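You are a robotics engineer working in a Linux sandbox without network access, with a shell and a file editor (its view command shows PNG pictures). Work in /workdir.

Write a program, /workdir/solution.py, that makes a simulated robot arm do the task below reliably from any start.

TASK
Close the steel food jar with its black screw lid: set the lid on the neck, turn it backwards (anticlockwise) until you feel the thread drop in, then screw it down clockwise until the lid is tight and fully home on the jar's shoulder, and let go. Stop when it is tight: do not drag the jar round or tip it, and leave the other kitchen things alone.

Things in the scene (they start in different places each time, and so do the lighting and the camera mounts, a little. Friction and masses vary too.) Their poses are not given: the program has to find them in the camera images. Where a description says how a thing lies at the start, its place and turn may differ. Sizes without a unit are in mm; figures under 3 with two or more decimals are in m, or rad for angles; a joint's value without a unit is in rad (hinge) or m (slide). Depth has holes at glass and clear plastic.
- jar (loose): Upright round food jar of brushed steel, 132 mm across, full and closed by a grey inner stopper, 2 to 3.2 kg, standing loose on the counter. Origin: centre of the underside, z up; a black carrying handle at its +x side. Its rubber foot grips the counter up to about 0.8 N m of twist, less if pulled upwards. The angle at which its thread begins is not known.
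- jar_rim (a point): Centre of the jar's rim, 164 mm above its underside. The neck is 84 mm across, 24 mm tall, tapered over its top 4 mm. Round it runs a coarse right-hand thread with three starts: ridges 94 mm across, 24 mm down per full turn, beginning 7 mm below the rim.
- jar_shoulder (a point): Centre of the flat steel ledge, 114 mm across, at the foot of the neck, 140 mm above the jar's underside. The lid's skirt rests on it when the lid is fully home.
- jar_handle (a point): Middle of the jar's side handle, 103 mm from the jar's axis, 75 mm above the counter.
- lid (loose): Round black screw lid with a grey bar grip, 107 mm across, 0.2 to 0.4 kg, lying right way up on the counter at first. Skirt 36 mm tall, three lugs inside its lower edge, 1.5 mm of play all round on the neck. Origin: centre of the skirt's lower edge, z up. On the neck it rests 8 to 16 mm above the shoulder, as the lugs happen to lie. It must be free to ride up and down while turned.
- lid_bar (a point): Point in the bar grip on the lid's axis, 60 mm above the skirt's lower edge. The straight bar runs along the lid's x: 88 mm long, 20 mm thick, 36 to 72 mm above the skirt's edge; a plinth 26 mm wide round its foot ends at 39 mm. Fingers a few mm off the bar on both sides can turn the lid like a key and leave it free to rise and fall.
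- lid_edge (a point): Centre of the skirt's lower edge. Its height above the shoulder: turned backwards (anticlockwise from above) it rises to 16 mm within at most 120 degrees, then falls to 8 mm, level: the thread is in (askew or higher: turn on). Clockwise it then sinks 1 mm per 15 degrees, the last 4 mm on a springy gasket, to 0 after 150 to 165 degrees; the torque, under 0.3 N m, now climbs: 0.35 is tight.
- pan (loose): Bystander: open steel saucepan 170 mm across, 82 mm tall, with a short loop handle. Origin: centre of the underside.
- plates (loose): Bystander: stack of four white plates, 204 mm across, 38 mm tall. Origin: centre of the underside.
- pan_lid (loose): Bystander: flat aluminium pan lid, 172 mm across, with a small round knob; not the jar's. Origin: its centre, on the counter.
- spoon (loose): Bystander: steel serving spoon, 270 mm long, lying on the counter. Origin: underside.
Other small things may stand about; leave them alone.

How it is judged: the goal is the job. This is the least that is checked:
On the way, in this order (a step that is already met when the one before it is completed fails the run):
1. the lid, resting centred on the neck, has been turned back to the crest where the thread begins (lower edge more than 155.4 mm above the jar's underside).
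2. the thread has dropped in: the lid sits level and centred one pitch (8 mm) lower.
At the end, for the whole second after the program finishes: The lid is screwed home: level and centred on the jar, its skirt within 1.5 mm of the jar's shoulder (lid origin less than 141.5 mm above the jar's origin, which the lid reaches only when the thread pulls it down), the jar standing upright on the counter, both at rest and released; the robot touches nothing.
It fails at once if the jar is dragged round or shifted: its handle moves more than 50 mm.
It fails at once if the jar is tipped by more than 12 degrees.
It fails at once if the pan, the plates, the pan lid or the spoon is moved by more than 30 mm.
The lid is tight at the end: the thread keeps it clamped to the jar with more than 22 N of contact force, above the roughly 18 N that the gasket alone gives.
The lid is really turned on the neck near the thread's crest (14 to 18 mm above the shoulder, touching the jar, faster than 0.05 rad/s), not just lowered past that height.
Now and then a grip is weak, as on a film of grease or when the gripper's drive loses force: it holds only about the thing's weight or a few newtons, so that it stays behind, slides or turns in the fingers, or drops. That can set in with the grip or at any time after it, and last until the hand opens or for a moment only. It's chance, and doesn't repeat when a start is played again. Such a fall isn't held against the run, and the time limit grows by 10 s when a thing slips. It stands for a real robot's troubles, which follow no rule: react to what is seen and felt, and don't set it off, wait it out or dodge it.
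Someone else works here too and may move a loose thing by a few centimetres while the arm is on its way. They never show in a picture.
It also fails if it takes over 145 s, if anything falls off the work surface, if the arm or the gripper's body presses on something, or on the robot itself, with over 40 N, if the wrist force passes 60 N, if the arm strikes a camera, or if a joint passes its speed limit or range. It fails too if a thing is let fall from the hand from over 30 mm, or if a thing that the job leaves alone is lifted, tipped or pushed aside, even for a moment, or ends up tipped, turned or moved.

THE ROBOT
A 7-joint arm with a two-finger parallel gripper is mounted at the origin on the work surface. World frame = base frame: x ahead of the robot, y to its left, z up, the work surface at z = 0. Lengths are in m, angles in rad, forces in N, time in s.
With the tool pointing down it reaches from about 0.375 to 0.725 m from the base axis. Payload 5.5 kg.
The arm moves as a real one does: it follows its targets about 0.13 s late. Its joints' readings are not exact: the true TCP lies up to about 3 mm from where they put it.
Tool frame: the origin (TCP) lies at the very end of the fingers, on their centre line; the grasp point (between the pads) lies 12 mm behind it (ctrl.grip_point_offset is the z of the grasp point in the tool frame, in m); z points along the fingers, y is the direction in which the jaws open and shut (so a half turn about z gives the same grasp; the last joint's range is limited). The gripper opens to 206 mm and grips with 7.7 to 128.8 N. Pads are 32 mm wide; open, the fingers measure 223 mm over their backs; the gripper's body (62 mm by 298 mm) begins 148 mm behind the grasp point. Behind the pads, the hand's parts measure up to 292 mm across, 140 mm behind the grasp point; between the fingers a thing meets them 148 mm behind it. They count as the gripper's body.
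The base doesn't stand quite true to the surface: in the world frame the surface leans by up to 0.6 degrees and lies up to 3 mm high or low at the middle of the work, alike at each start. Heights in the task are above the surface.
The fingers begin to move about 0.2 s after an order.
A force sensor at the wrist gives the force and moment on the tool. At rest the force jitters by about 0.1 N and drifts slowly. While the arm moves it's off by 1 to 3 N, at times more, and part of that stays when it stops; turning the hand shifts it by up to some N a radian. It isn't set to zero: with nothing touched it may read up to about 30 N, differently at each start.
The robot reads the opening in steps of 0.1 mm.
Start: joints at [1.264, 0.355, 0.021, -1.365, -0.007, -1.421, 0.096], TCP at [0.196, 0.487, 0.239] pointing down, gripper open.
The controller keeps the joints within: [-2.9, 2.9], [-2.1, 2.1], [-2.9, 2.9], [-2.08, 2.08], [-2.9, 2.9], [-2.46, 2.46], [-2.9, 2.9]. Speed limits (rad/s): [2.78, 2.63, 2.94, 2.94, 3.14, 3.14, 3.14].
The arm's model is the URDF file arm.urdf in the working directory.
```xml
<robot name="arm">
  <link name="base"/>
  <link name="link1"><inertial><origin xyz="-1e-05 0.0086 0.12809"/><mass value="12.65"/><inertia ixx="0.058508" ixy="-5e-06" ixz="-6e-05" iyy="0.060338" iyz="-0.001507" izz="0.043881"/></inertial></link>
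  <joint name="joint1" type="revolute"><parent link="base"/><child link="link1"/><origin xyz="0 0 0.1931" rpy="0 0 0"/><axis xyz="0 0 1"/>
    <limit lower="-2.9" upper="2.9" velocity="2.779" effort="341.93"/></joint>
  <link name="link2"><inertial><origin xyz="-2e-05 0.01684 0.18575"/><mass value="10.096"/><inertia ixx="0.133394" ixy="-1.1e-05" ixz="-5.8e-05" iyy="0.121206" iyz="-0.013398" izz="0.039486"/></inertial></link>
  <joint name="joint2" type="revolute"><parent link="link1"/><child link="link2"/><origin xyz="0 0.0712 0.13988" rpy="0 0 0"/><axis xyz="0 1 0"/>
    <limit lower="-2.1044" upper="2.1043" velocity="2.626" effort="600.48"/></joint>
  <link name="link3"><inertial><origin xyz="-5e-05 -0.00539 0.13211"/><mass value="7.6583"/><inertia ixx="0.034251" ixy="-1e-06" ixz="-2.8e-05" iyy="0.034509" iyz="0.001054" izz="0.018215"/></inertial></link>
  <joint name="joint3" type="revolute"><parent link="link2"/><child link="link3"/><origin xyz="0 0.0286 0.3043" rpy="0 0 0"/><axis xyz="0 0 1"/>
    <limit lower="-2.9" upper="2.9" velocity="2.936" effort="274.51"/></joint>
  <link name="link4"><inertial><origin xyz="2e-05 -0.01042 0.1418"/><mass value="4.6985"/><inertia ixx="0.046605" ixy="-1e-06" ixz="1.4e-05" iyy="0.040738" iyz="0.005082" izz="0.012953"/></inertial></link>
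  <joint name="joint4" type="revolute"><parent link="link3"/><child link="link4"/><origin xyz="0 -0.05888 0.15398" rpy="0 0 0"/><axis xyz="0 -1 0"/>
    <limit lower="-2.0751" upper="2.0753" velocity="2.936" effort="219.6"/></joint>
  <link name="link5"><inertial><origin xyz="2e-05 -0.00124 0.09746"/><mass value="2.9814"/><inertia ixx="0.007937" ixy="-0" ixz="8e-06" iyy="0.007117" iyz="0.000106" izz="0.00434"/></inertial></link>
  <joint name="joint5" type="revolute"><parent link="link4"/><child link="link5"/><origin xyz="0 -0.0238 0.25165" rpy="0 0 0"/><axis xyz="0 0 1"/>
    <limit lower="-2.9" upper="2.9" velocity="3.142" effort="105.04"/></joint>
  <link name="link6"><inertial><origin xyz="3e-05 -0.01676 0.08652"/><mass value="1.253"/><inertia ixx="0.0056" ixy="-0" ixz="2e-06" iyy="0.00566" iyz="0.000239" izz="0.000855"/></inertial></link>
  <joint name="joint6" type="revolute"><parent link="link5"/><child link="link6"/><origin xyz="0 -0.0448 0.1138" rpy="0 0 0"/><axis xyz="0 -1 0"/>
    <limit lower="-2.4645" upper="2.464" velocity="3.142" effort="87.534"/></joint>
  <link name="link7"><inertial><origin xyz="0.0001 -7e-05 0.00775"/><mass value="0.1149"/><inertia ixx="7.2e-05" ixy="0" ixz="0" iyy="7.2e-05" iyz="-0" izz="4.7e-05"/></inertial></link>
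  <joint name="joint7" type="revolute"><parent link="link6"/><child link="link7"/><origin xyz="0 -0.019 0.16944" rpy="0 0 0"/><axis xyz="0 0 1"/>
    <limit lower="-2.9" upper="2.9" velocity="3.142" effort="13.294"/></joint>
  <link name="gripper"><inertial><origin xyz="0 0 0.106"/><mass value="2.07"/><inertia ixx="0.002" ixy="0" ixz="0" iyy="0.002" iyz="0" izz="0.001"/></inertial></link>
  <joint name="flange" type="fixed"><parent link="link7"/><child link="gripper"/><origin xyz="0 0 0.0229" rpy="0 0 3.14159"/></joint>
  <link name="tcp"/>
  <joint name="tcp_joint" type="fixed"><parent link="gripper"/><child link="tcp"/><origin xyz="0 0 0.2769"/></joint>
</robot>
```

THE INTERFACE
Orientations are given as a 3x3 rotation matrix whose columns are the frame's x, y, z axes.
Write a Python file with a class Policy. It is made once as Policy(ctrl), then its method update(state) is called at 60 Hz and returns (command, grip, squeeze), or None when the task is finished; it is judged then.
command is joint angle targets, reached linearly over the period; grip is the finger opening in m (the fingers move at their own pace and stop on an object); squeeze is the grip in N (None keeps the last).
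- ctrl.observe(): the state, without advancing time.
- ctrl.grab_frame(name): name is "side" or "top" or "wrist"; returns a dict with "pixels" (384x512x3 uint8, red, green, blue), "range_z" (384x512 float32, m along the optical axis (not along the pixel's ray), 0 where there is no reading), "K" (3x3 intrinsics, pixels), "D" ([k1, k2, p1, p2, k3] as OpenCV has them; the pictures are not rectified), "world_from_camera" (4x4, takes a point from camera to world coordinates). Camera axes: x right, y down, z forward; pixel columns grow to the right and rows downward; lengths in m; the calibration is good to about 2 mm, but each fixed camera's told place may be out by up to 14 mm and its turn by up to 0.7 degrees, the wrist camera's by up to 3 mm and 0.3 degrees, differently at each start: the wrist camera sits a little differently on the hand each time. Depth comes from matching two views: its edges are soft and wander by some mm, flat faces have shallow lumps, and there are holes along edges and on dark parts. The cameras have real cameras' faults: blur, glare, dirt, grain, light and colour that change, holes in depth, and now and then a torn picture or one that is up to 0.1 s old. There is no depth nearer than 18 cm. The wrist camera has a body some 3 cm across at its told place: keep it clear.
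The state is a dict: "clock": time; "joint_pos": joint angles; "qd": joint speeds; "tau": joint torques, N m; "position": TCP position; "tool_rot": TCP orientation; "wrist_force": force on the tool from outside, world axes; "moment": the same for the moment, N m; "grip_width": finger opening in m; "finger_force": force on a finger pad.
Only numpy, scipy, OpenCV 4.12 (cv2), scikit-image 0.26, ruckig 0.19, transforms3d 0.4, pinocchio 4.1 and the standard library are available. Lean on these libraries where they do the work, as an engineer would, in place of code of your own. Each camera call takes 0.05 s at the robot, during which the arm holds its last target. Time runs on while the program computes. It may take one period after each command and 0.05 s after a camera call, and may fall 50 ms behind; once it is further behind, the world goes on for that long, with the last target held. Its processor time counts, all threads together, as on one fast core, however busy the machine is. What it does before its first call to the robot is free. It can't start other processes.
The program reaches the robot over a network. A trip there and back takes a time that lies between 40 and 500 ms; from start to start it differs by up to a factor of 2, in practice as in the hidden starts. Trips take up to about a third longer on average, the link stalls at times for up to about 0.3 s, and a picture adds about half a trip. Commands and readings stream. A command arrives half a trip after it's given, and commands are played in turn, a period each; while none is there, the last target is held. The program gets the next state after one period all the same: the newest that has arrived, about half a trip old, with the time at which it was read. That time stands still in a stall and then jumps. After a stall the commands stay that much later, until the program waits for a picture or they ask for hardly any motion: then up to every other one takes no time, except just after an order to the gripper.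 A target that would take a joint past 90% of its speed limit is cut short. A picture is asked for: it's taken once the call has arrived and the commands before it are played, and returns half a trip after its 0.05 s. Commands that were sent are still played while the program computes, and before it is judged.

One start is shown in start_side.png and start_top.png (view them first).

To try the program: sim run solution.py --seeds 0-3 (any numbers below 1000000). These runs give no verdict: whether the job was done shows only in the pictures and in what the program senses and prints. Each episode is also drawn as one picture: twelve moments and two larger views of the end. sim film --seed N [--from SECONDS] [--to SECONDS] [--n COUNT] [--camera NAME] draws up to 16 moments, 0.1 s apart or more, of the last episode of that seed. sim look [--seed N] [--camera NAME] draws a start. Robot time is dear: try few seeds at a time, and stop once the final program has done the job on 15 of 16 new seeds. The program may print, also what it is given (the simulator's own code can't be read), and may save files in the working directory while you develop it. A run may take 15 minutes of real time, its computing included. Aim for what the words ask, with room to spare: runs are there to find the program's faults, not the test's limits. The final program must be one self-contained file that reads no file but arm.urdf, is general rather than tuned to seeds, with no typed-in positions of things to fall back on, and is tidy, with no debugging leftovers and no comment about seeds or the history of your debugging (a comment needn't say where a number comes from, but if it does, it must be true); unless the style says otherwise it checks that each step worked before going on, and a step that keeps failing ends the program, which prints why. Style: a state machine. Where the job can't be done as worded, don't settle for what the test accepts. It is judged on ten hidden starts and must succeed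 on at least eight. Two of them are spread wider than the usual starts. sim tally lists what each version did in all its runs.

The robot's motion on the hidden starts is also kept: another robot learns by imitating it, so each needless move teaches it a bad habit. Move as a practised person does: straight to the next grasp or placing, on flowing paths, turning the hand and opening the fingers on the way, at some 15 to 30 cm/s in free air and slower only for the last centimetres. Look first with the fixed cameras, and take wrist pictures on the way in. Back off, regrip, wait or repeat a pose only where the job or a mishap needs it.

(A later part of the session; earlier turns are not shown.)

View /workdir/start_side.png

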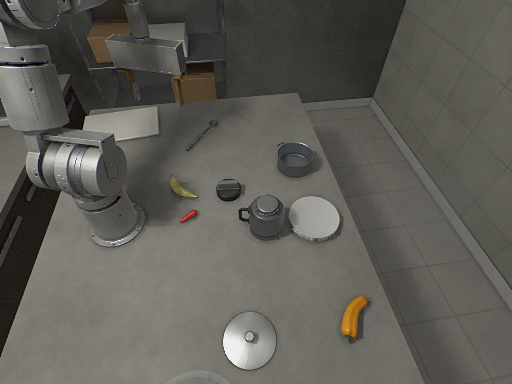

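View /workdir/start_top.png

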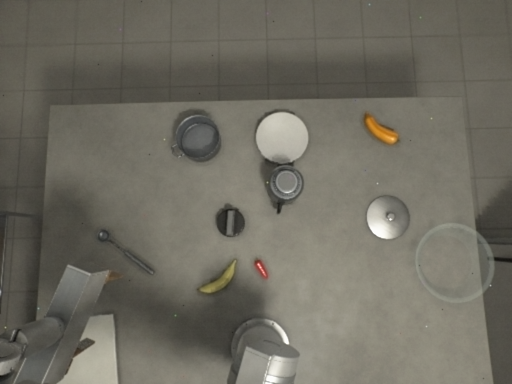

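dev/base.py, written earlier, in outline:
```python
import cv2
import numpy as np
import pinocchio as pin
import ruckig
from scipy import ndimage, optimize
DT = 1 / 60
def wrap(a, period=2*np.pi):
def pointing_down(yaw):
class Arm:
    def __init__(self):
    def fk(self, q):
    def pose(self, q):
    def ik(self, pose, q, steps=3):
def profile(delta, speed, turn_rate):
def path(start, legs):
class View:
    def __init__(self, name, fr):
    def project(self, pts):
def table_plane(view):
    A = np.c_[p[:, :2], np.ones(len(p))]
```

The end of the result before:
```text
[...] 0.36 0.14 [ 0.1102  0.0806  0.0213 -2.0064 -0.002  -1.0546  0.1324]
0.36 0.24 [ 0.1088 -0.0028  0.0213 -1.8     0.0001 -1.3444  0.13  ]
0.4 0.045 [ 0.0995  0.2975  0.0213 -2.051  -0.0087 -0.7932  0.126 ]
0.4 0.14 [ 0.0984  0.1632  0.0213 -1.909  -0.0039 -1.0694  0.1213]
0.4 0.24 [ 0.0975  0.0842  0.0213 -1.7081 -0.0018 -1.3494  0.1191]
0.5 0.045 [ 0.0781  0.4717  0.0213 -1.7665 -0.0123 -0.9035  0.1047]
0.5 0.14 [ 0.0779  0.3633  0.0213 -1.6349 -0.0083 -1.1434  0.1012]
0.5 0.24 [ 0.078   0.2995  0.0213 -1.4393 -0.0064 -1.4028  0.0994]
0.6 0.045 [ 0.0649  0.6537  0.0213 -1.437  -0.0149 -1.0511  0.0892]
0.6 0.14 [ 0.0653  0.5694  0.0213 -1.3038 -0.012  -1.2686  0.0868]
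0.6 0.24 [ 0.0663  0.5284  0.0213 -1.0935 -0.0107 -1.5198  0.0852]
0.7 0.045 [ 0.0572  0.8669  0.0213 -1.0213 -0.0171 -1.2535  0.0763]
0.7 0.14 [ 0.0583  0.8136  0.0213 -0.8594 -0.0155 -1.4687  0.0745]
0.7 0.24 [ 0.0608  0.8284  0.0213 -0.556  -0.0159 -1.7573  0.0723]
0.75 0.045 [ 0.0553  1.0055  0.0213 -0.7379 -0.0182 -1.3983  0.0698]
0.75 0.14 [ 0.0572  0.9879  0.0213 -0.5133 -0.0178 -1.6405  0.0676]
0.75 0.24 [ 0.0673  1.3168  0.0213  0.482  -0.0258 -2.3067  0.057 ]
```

```bash
cd /workdir; sim run dev/x1.py --seeds 0-2; ls data
```

```text
seed 0: ran (20.02 s, 0.1 s of it while the program computed)
  peaks (forces smoothed over 0.04 s; joint_speed as a share of its limit): {'wrist_N': 6.01, 'joint_speed': 0.35}
  printed:
    [0.50247407 0.12173641 0.1654305 ] [ 0.48446551 -0.2265797   0.          1.94226248] [ 0.00187369 -0.00123073  0.00352121]
    502_484
    [ 0.48540732 -0.23212388  0.          1.91205301] [ 0.01465148  0.00306745 -0.00208698]
seed 1: ran (18.77 s)
  peaks (forces smoothed over 0.04 s; joint_speed as a share of its limit): {'wrist_N': 5.43, 'joint_speed': 0.25}
  printed:
    [ 0.48138574 -0.12773483  0.14817156] [ 0.58385432  0.28076601  0.         -2.73706877] [ 0.00558812  0.0087517  -0.01502346]
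    481_583
    [ 0.60208184  0.27318755  0.         -2.76865276] [ 0.0140908   0.00385097 -0.00867818]
seed 2: ran (19.16 s)
  peaks (forces smoothed over 0.04 s; joint_speed as a share of its limit): {'wrist_N': 35.52, 'joint_speed': 0.5}; upsets: ['lid was moved 19 mm at 2.7 s']
  printed:
    [0.54605705 0.21199165 0.16820535] [ 0.42780027 -0.07362694  0.         -3.10877212] [ 0.00871787  0.00187552 -0.00043354]
    546_427
    [0.55775028 0.12355258 0.         2.55847918] [ 0.01014941 -0.0013385  -0.00315738]
seed 0 drawn, picture: /workdir/pics/film_9_0.png
seed 1 drawn, picture: /workdir/pics/film_9_1.png
seed 2 drawn, picture: /workdir/pics/film_9_2.png
3 run
e_481_583.pkl
e_502_484.pkl
e_546_427.pkl
p0_1199.pkl
p1_1197.pkl
p2_1194.pkl
p3_1195.pkl
p4_1815.pkl
p5_1818.pkl
```

```bash
cd /workdir; cat > dev/v2.py <<'E'
import sys;sys.path.insert(0,'dev')
from base import *
import pickle
fr,log=pickle.load(open(sys.argv[1],'rb'))
a=[];b=[]
for tag,n,f,st in fr:
    if n!='wrist' or tag=='jar2':continue
    v=View(n,f);h=cv2.applyColorMap(np.clip((v.xyz[...,2]+.02)/.3*255,0,255).astype(np.uint8),cv2.COLORMAP_TURBO);h[~v.valid]=0
    im=v.rgb[:290,:,::-1].copy();cv2.putText(im,tag,(5,15),0,.5,(0,255,0))
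    a.append(np.vstack([im,h[:290]]))
while len(a)%3:a.append(a[0]*0)
cv2.imwrite(sys.argv[2],np.vstack([np.hstack(a[i:i+3]) for i in range(0,len(a),3)]))
E
python dev/v2.py data/e_502_484.pkl pics/a.png;python dev/v2.py data/e_481_583.pkl pics/b.png;python dev/v2.py data/e_546_427.pkl pics/c.png
```

View /workdir/pics/a.png

View /workdir/pics/b.png

View /workdir/pics/c.png

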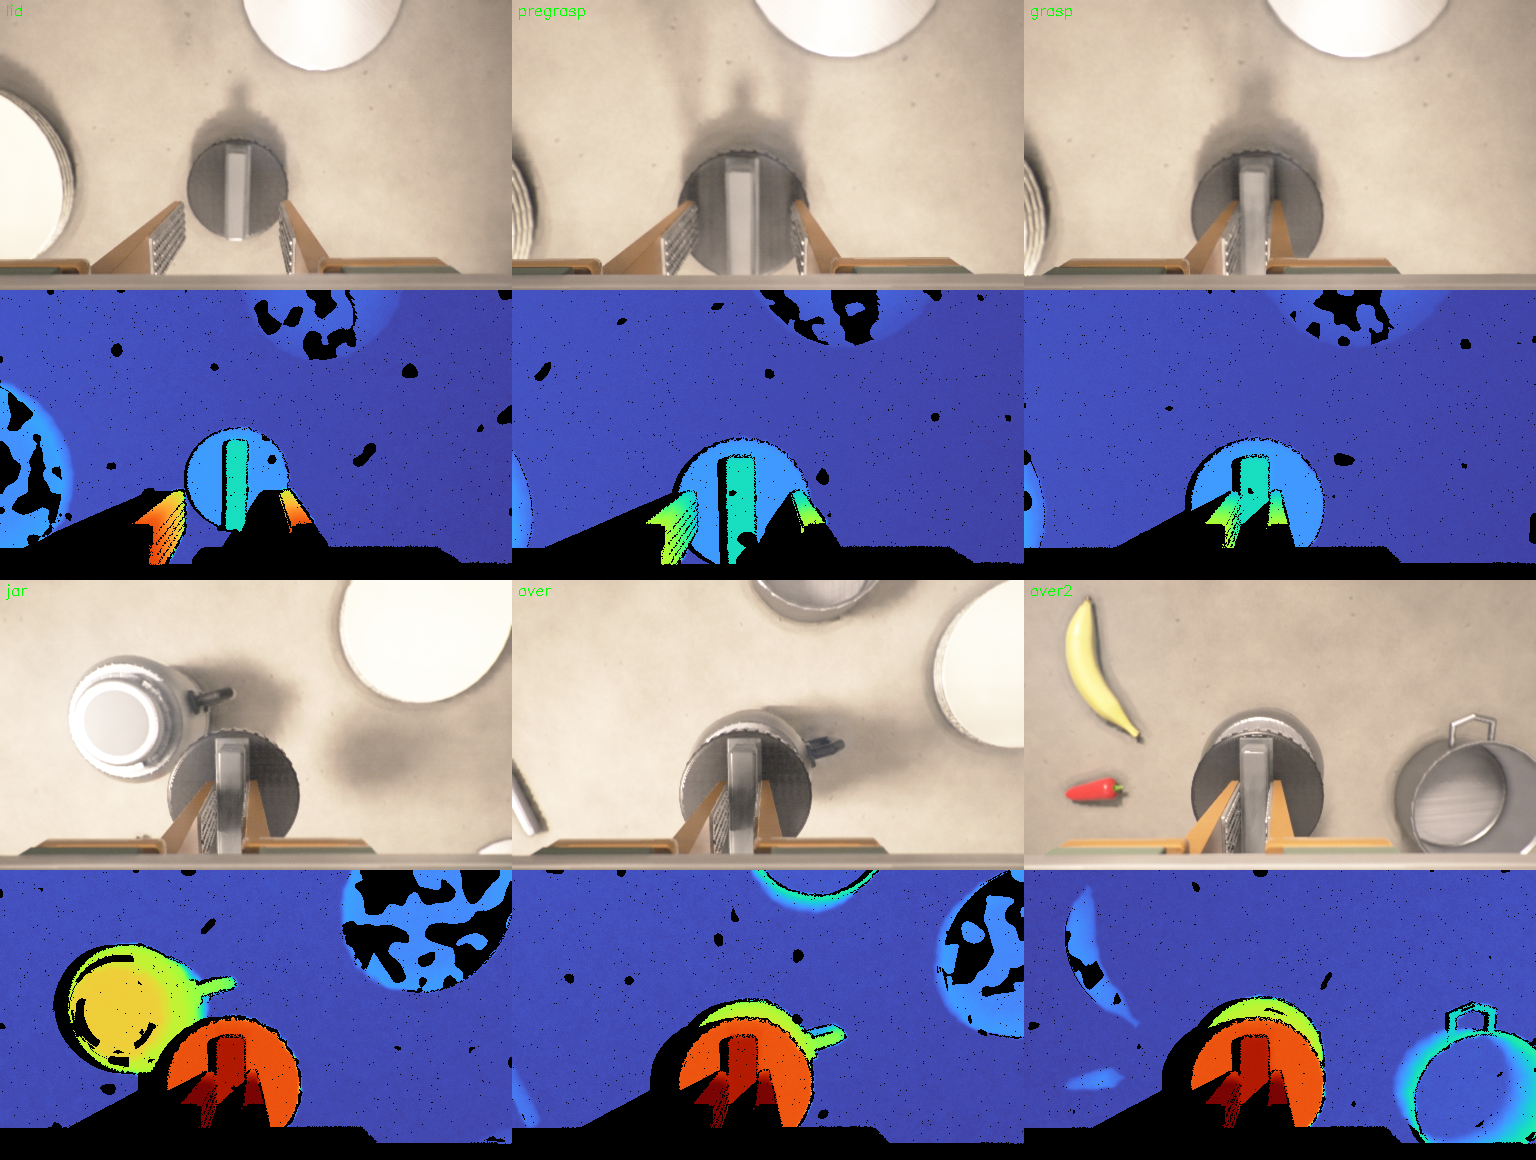

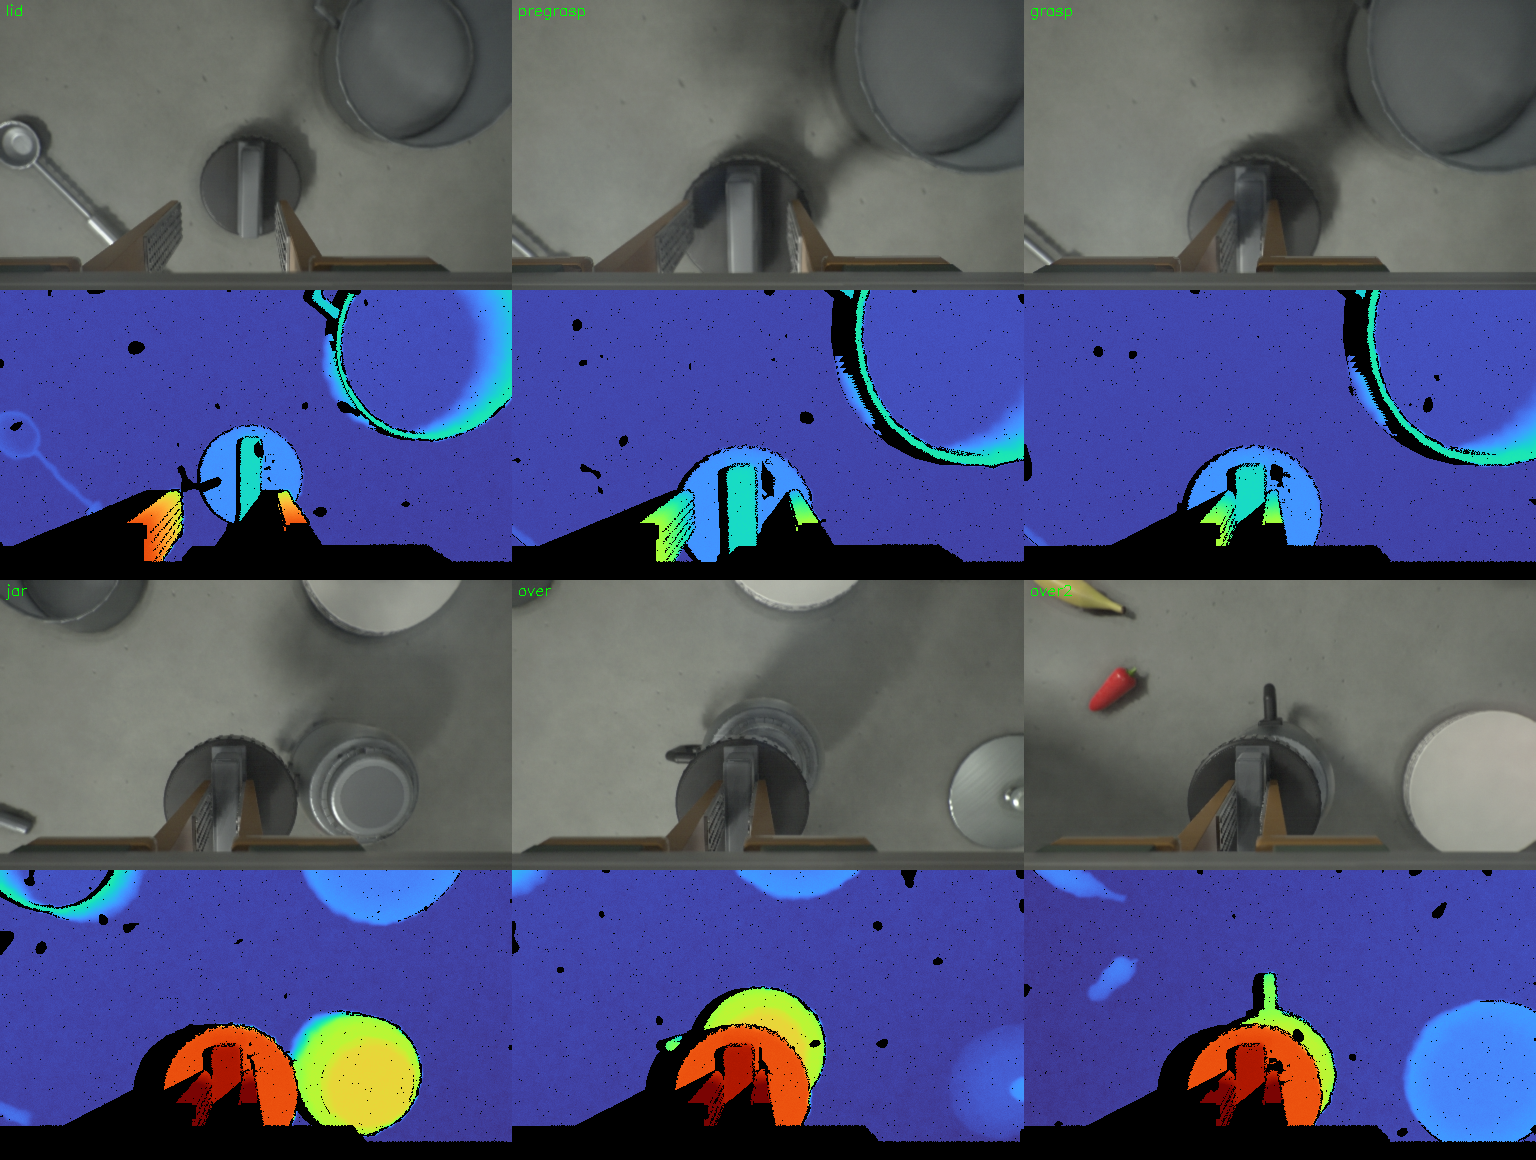

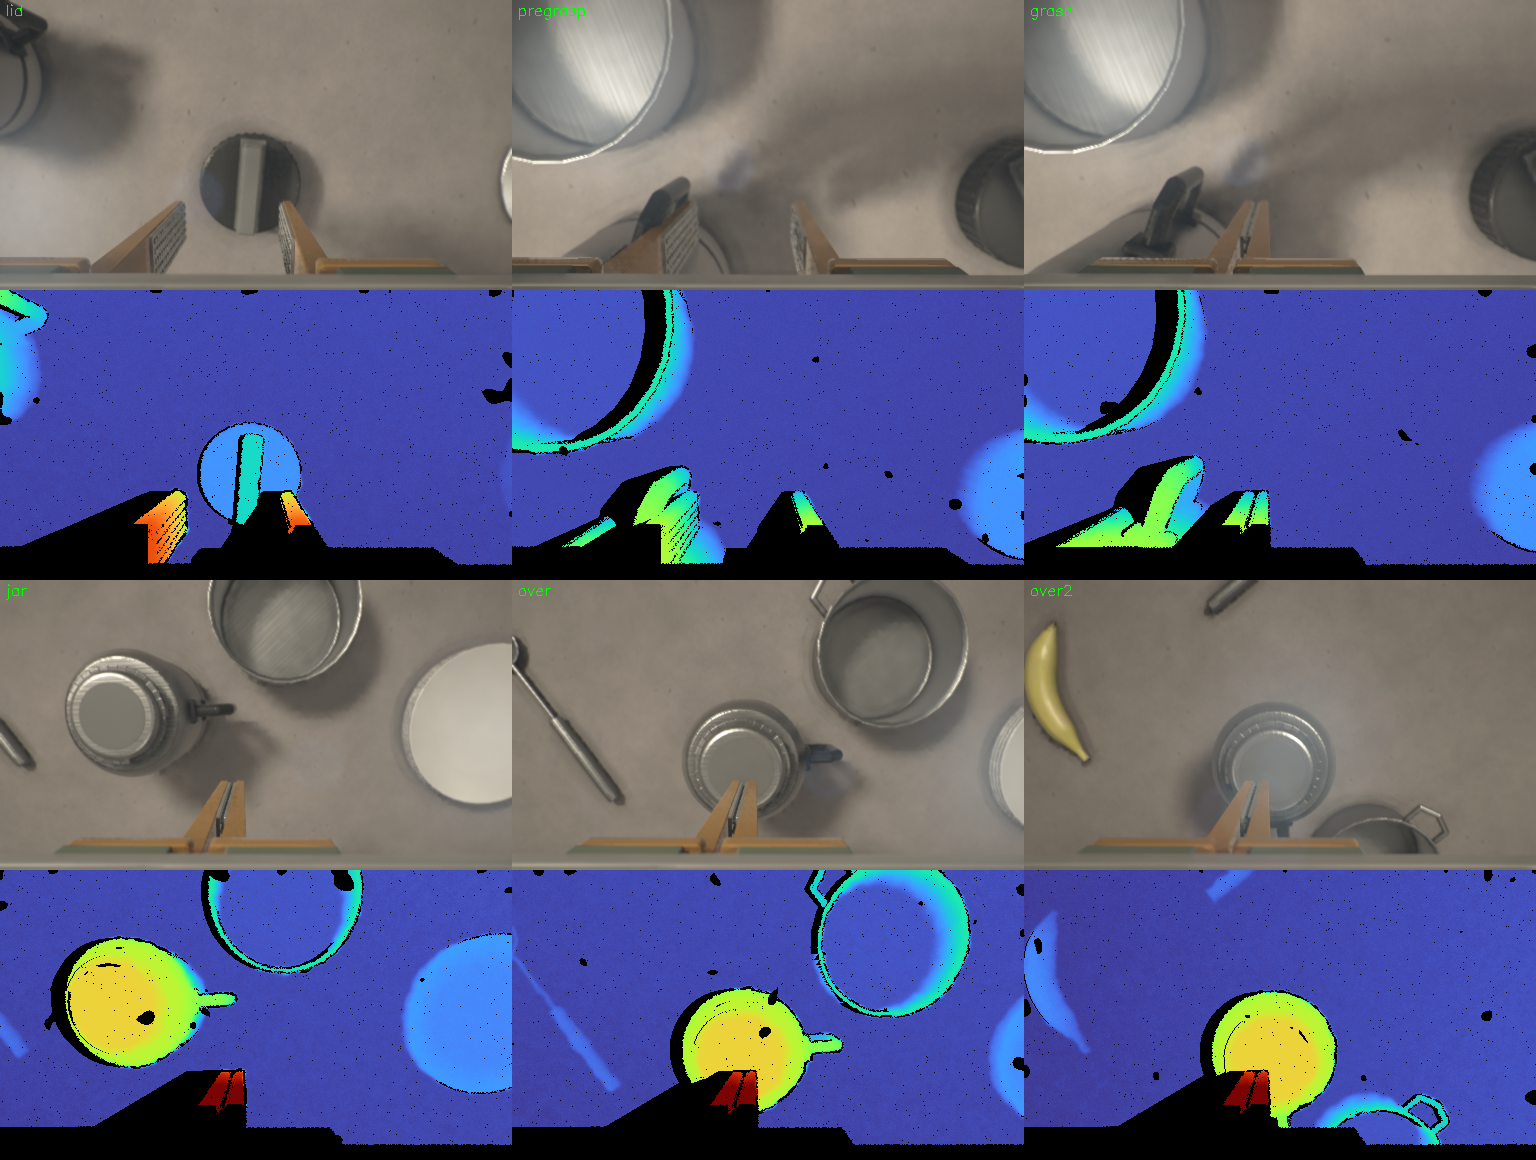

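```bash
cd /workdir; python -c "import matplotlib; print(matplotlib.__version__)"; cat > dev/v3.py <<'E'
import sys;sys.path.insert(0,'dev')
from base import *
import pickle,glob
np.set_printoptions(precision=4,suppress=True,linewidth=150)
rows=[]
for f in sorted(glob.glob('data/e_*')):
    fr,log=pickle.load(open(f,'rb'));r=[]
    for tag,n,F,st in fr:
        if n!='wrist':continue
        v=View(n,F); print(f,tag,table_plane(v),st['position'],st['grip_width'])
        if tag in('jar','lid'):
            P=v.xyz
            if tag=='jar':
                m=v.valid&(P[...,2]>.157)&(P[...,2]<.18); c=P[m].mean(0)
            else:
                m=v.valid&(P[...,2]>.06)&(P[...,2]<.085)&(np.hypot(*(P[...,:2]-st['position'][:2]).transpose(2,0,1))<.07); c=P[m].mean(0)
            u=v.project(c).astype(int); sl=np.s_[u[1]-80:u[1]+80,u[0]-80:u[0]+80]
            r.append(cv2.resize(v.rgb[sl][...,::-1],None,fx=3,fy=3,interpolation=cv2.INTER_CUBIC))
            h=cv2.applyColorMap(np.clip((P[...,2]-c[2]+.045)/.055*255,0,255).astype(np.uint8),cv2.COLORMAP_TURBO);h[~v.valid]=0
            r.append(cv2.resize(h[sl],None,fx=3,fy=3,interpolation=cv2.INTER_NEAREST))
            if tag=='jar':
                rr=np.hypot(P[...,0]-c[0],P[...,1]-c[1])
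                print([ (k,round(float(np.median(P[...,2][v.valid&(abs(rr*1000-k)<1)&(P[...,2]<.19)]))*1000,1)) for k in range(4,70,3)])
    rows.append(np.hstack(r))
cv2.imwrite('pics/v.png',np.vstack(rows))
E
python dev/v3.py
```

View /workdir/pics/v.png

```text
data/e_481_583.pkl lid [ 0.0141  0.0039 -0.0087] [0.5843 0.2802 0.1408] 0.06997199999999999
data/e_481_583.pkl pregrasp [ 0.0182  0.0017 -0.0103] [0.6022 0.2731 0.0477] 0.06997199999999999
data/e_481_583.pkl grasp [ 0.0176  0.0018 -0.0099] [0.6019 0.2729 0.0475] 0.01989
data/e_481_583.pkl jar [ 0.0096  0.0036 -0.0051] [ 0.5162 -0.0125  0.2355] 0.01989
[(4, 164.9), (7, 164.8), (10, 165.0), (13, 164.9), (16, 164.8), (19, 164.9), (22, 165.0), (25, 164.9), (28, 164.6), (31, 164.5), (34, 164.2), (37, 163.7), (40, 160.3), (43, 154.4), (46, 144.5), (49, 141.0), (52, 140.5), (55, 139.6), (58, 135.5), (61, 129.9), (64, 91.7), (67, 7.6)]
data/e_481_583.pkl jar2 [ 0.0102  0.0036 -0.0054] [ 0.516  -0.0124  0.2353] 0.01989
data/e_481_583.pkl over [ 0.0092  0.0016 -0.0044] [ 0.4809 -0.1283  0.2347] 0.01989
data/e_481_583.pkl over2 [ 0.0109 -0.0009 -0.0055] [ 0.4815 -0.1278  0.2351] 0.01989
data/e_502_484.pkl lid [ 0.0147  0.0031 -0.0021] [ 0.4844 -0.2263  0.1401] 0.06997199999999999
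data/e_502_484.pkl pregrasp [ 0.0148  0.0026 -0.0025] [ 0.4853 -0.2322  0.0511] 0.06997199999999999
data/e_502_484.pkl grasp [ 0.0148  0.0022 -0.0026] [ 0.4855 -0.2322  0.0511] 0.019992
data/e_502_484.pkl jar [0.0077 0.005  0.0005] [0.497  0.0012 0.2357] 0.01989
[(4, 168.9), (7, 169.3), (10, 169.2), (13, 169.3), (16, 169.3), (19, 169.3), (22, 169.2), (25, 169.1), (28, 169.0), (31, 168.8), (34, 168.2), (37, 166.0), (40, 158.0), (43, 154.1), (46, 145.5), (49, 144.7), (52, 143.3), (55, 138.7), (58, 133.8), (61, 116.7), (64, 127.1), (67, 7.6)]
data/e_502_484.pkl jar2 [0.0076 0.0051 0.0005] [0.4967 0.0018 0.2354] 0.01989
data/e_502_484.pkl over [ 0.0072  0.0063 -0.0002] [0.5022 0.1227 0.2347] 0.01989
data/e_502_484.pkl over2 [ 0.0101 -0.0023  0.    ] [0.5027 0.1218 0.235 ] 0.01989
data/e_546_427.pkl lid [ 0.0101 -0.0013 -0.0032] [ 0.4276 -0.0731  0.14  ] 0.06997199999999999
data/e_546_427.pkl pregrasp [ 0.0172  0.0033 -0.0078] [0.5627 0.1193 0.0499] 0.069768
data/e_546_427.pkl grasp [ 0.0155  0.0037 -0.0068] [0.5575 0.1236 0.0487] 0.000408
data/e_546_427.pkl jar [ 0.0151  0.0025 -0.0063] [0.5614 0.0932 0.2358] 0.000408
[(4, 166.9), (7, 166.9), (10, 166.8), (13, 166.7), (16, 167.0), (19, 167.0), (22, 166.9), (25, 166.8), (28, 166.8), (31, 166.5), (34, 166.3), (37, 165.8), (40, 163.0), (43, 156.0), (46, 150.2), (49, 143.1), (52, 142.5), (55, 142.1), (58, 139.0), (61, 133.6), (64, 120.6), (67, 27.4)]
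data/e_546_427.pkl jar2 [ 0.0147  0.0024 -0.0061] [0.5613 0.0929 0.2357] 0.000408
data/e_546_427.pkl over [ 0.0134  0.0021 -0.0056] [0.5458 0.2126 0.2347] 0.000408
data/e_546_427.pkl over2 [ 0.0125  0.0041 -0.0055] [0.5463 0.2122 0.235 ] 0.000408
Traceback (most recent call last):
  File "<string>", line 1, in <module>
    import matplotlib; print(matplotlib.__version__)
    ^^^^^^^^^^^^^^^^^
ModuleNotFoundError: No module named 'matplotlib'
```

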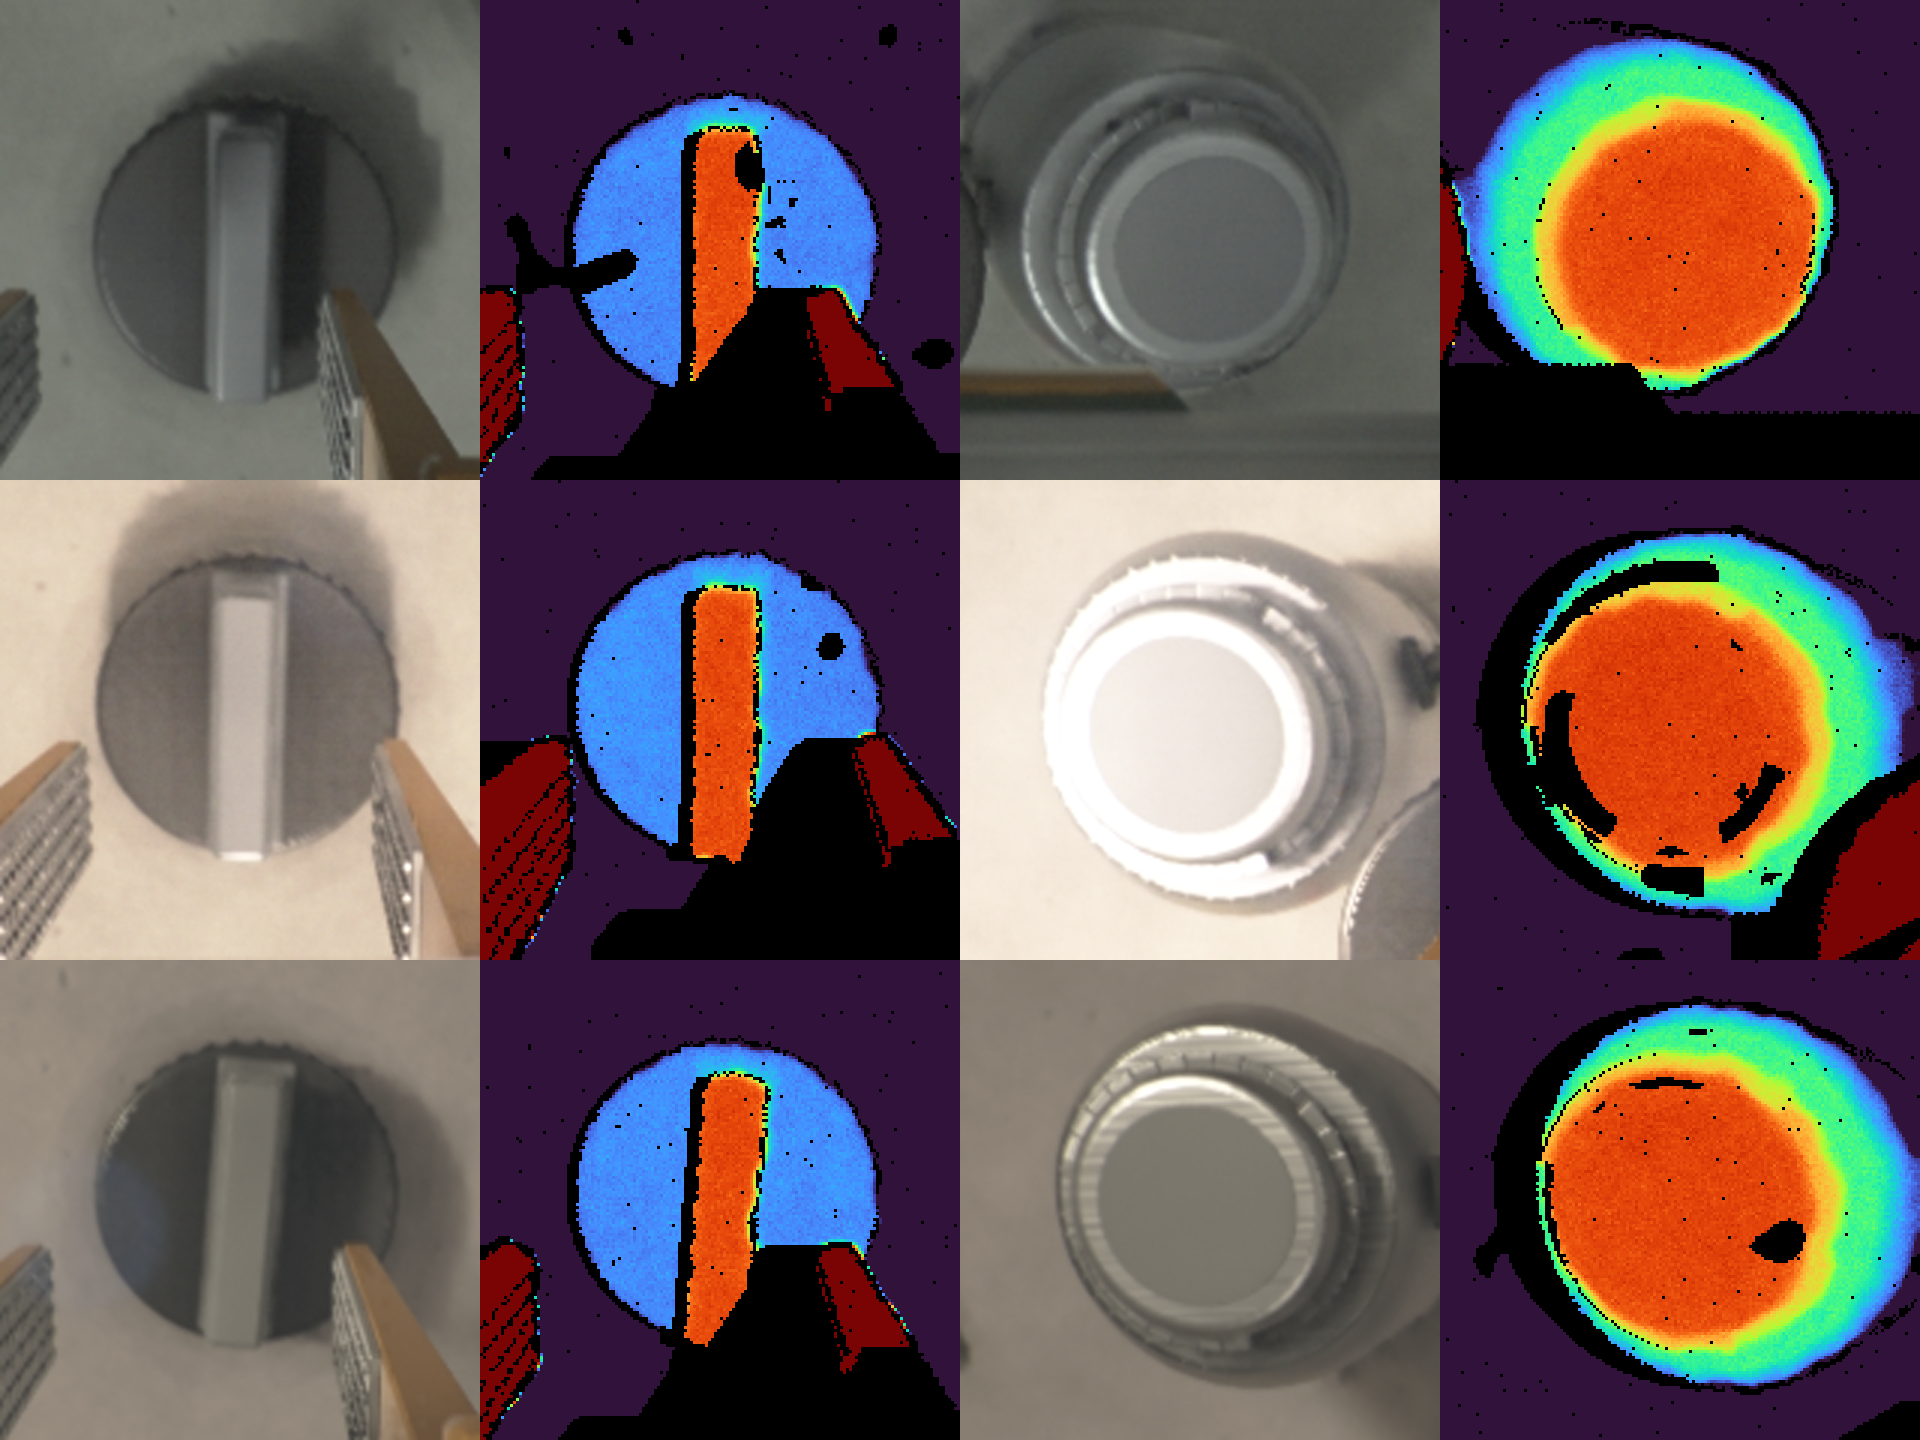

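```bash
cd /workdir; cat > dev/plot.py <<'E'
import numpy as np,cv2
def plot(t,series,fn,W=1500,H=170,marks=()):
    ims=[];cols=[(0,0,220),(0,150,0),(220,0,0),(0,0,0)]
    t=np.array(t);X=lambda x:((x-t[0])/(t[-1]-t[0])*(W-70)+65)
    for name,y in series:
        y=np.array(y,float).reshape(len(t),-1);lo,hi=np.nanmin(y),np.nanmax(y);hi+=1e-9
        im=np.full((H,W,3),255,np.uint8)
        for k in range(5):
            yy=int(H-8-k/4*(H-16));cv2.line(im,(65,yy),(W,yy),(225,225,225));cv2.putText(im,'%.3f'%(lo+k/4*(hi-lo)),(0,yy+4),0,.38,(0,0,0))
        for s in range(int(t[0])+1,int(t[-1])+1):
            cv2.line(im,(int(X(s)),0),(int(X(s)),H),(235,235,235));cv2.putText(im,str(s),(int(X(s)),H-1),0,.3,(0,0,0))
        for tm,l in marks: cv2.line(im,(int(X(tm)),0),(int(X(tm)),H),(200,120,200));cv2.putText(im,l,(int(X(tm))+2,24),0,.35,(150,0,150))
        for k in range(y.shape[1]):
            cv2.polylines(im,[np.c_[X(t),H-8-(y[:,k]-lo)/(hi-lo)*(H-16)].astype(np.int32)],False,cols[k%4])
        cv2.putText(im,name,(70,12),0,.45,(0,0,0));ims.append(im)
    cv2.imwrite(fn,np.vstack(ims))
E
cat > dev/v4.py <<'E'
import sys;sys.path.insert(0,'dev')
from base import *
from plot import plot
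import pickle,glob
np.set_printoptions(precision=2,suppress=True,linewidth=170)
for f in sorted(glob.glob('data/e_*')):
    fr,log=pickle.load(open(f,'rb'))
    for tag,n,F,st in fr:
        if tag not in('lid','jar','over') or n!='wrist':continue
        v=View(n,F);T=(v.xyz-st['position'])@st['tool_rot']*1000;w=st['grip_width']*500
        out=[]
        for sg in(-1,1):
          for z in(-10,-25,-40,-55):
            m=v.valid&(abs(T[...,2]-z)<5)&(sg*T[...,1]>w+4)&(sg*T[...,1]<w+9)&(abs(T[...,0]-16)<10)
            out.append(np.median(T[m][:,0]) if m.sum()>3 else np.nan)
        print(f,tag,np.array(out))
fr,log=pickle.load(open('data/e_502_484.pkl','rb'))
t=[l[1]['clock'] for l in log];g=lambda k:np.array([l[1][k] for l in log])
plot(t,[('F',g('wrist_force')-g('wrist_force')[0]),('M',g('moment')-g('moment')[0]),('Mz',g('moment')[:,2]),('tau7',g('tau')[:,6]),('poserr',np.clip(g('position')-np.array([l[2][:3] for l in log]),-.003,.003)),('w',g('grip_width')),('ff',g('finger_force'))],'pics/v.png')
E
python dev/v4.py
```

View /workdir/pics/v.png

```text
data/e_481_583.pkl lid [13.05 13.46 13.56 13.91 12.89 13.25 13.62 14.01]
data/e_481_583.pkl jar [15.08 14.95 15.23 15.55 14.96 14.96 15.25 15.45]
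data/e_481_583.pkl over [14.51 14.72 14.98 15.81 15.03 14.48 14.62 14.77]
data/e_502_484.pkl lid [  nan 14.61 14.09 14.3  15.02 14.38 13.67 14.33]
data/e_502_484.pkl jar [13.31 13.89 14.06 13.86 13.08 13.7  14.57 13.67]
data/e_502_484.pkl over [13.91 14.49 14.95 14.58 13.82 14.49 14.81 14.72]
data/e_546_427.pkl lid [  nan 14.55 14.23 13.33 13.04 13.54 13.1  13.1 ]
data/e_546_427.pkl jar [15.05 15.06 15.08 15.49 14.66 14.56 14.99 15.01]
data/e_546_427.pkl over [14.13 14.5  13.64 14.07 13.45 13.5  13.83 13.93]
```

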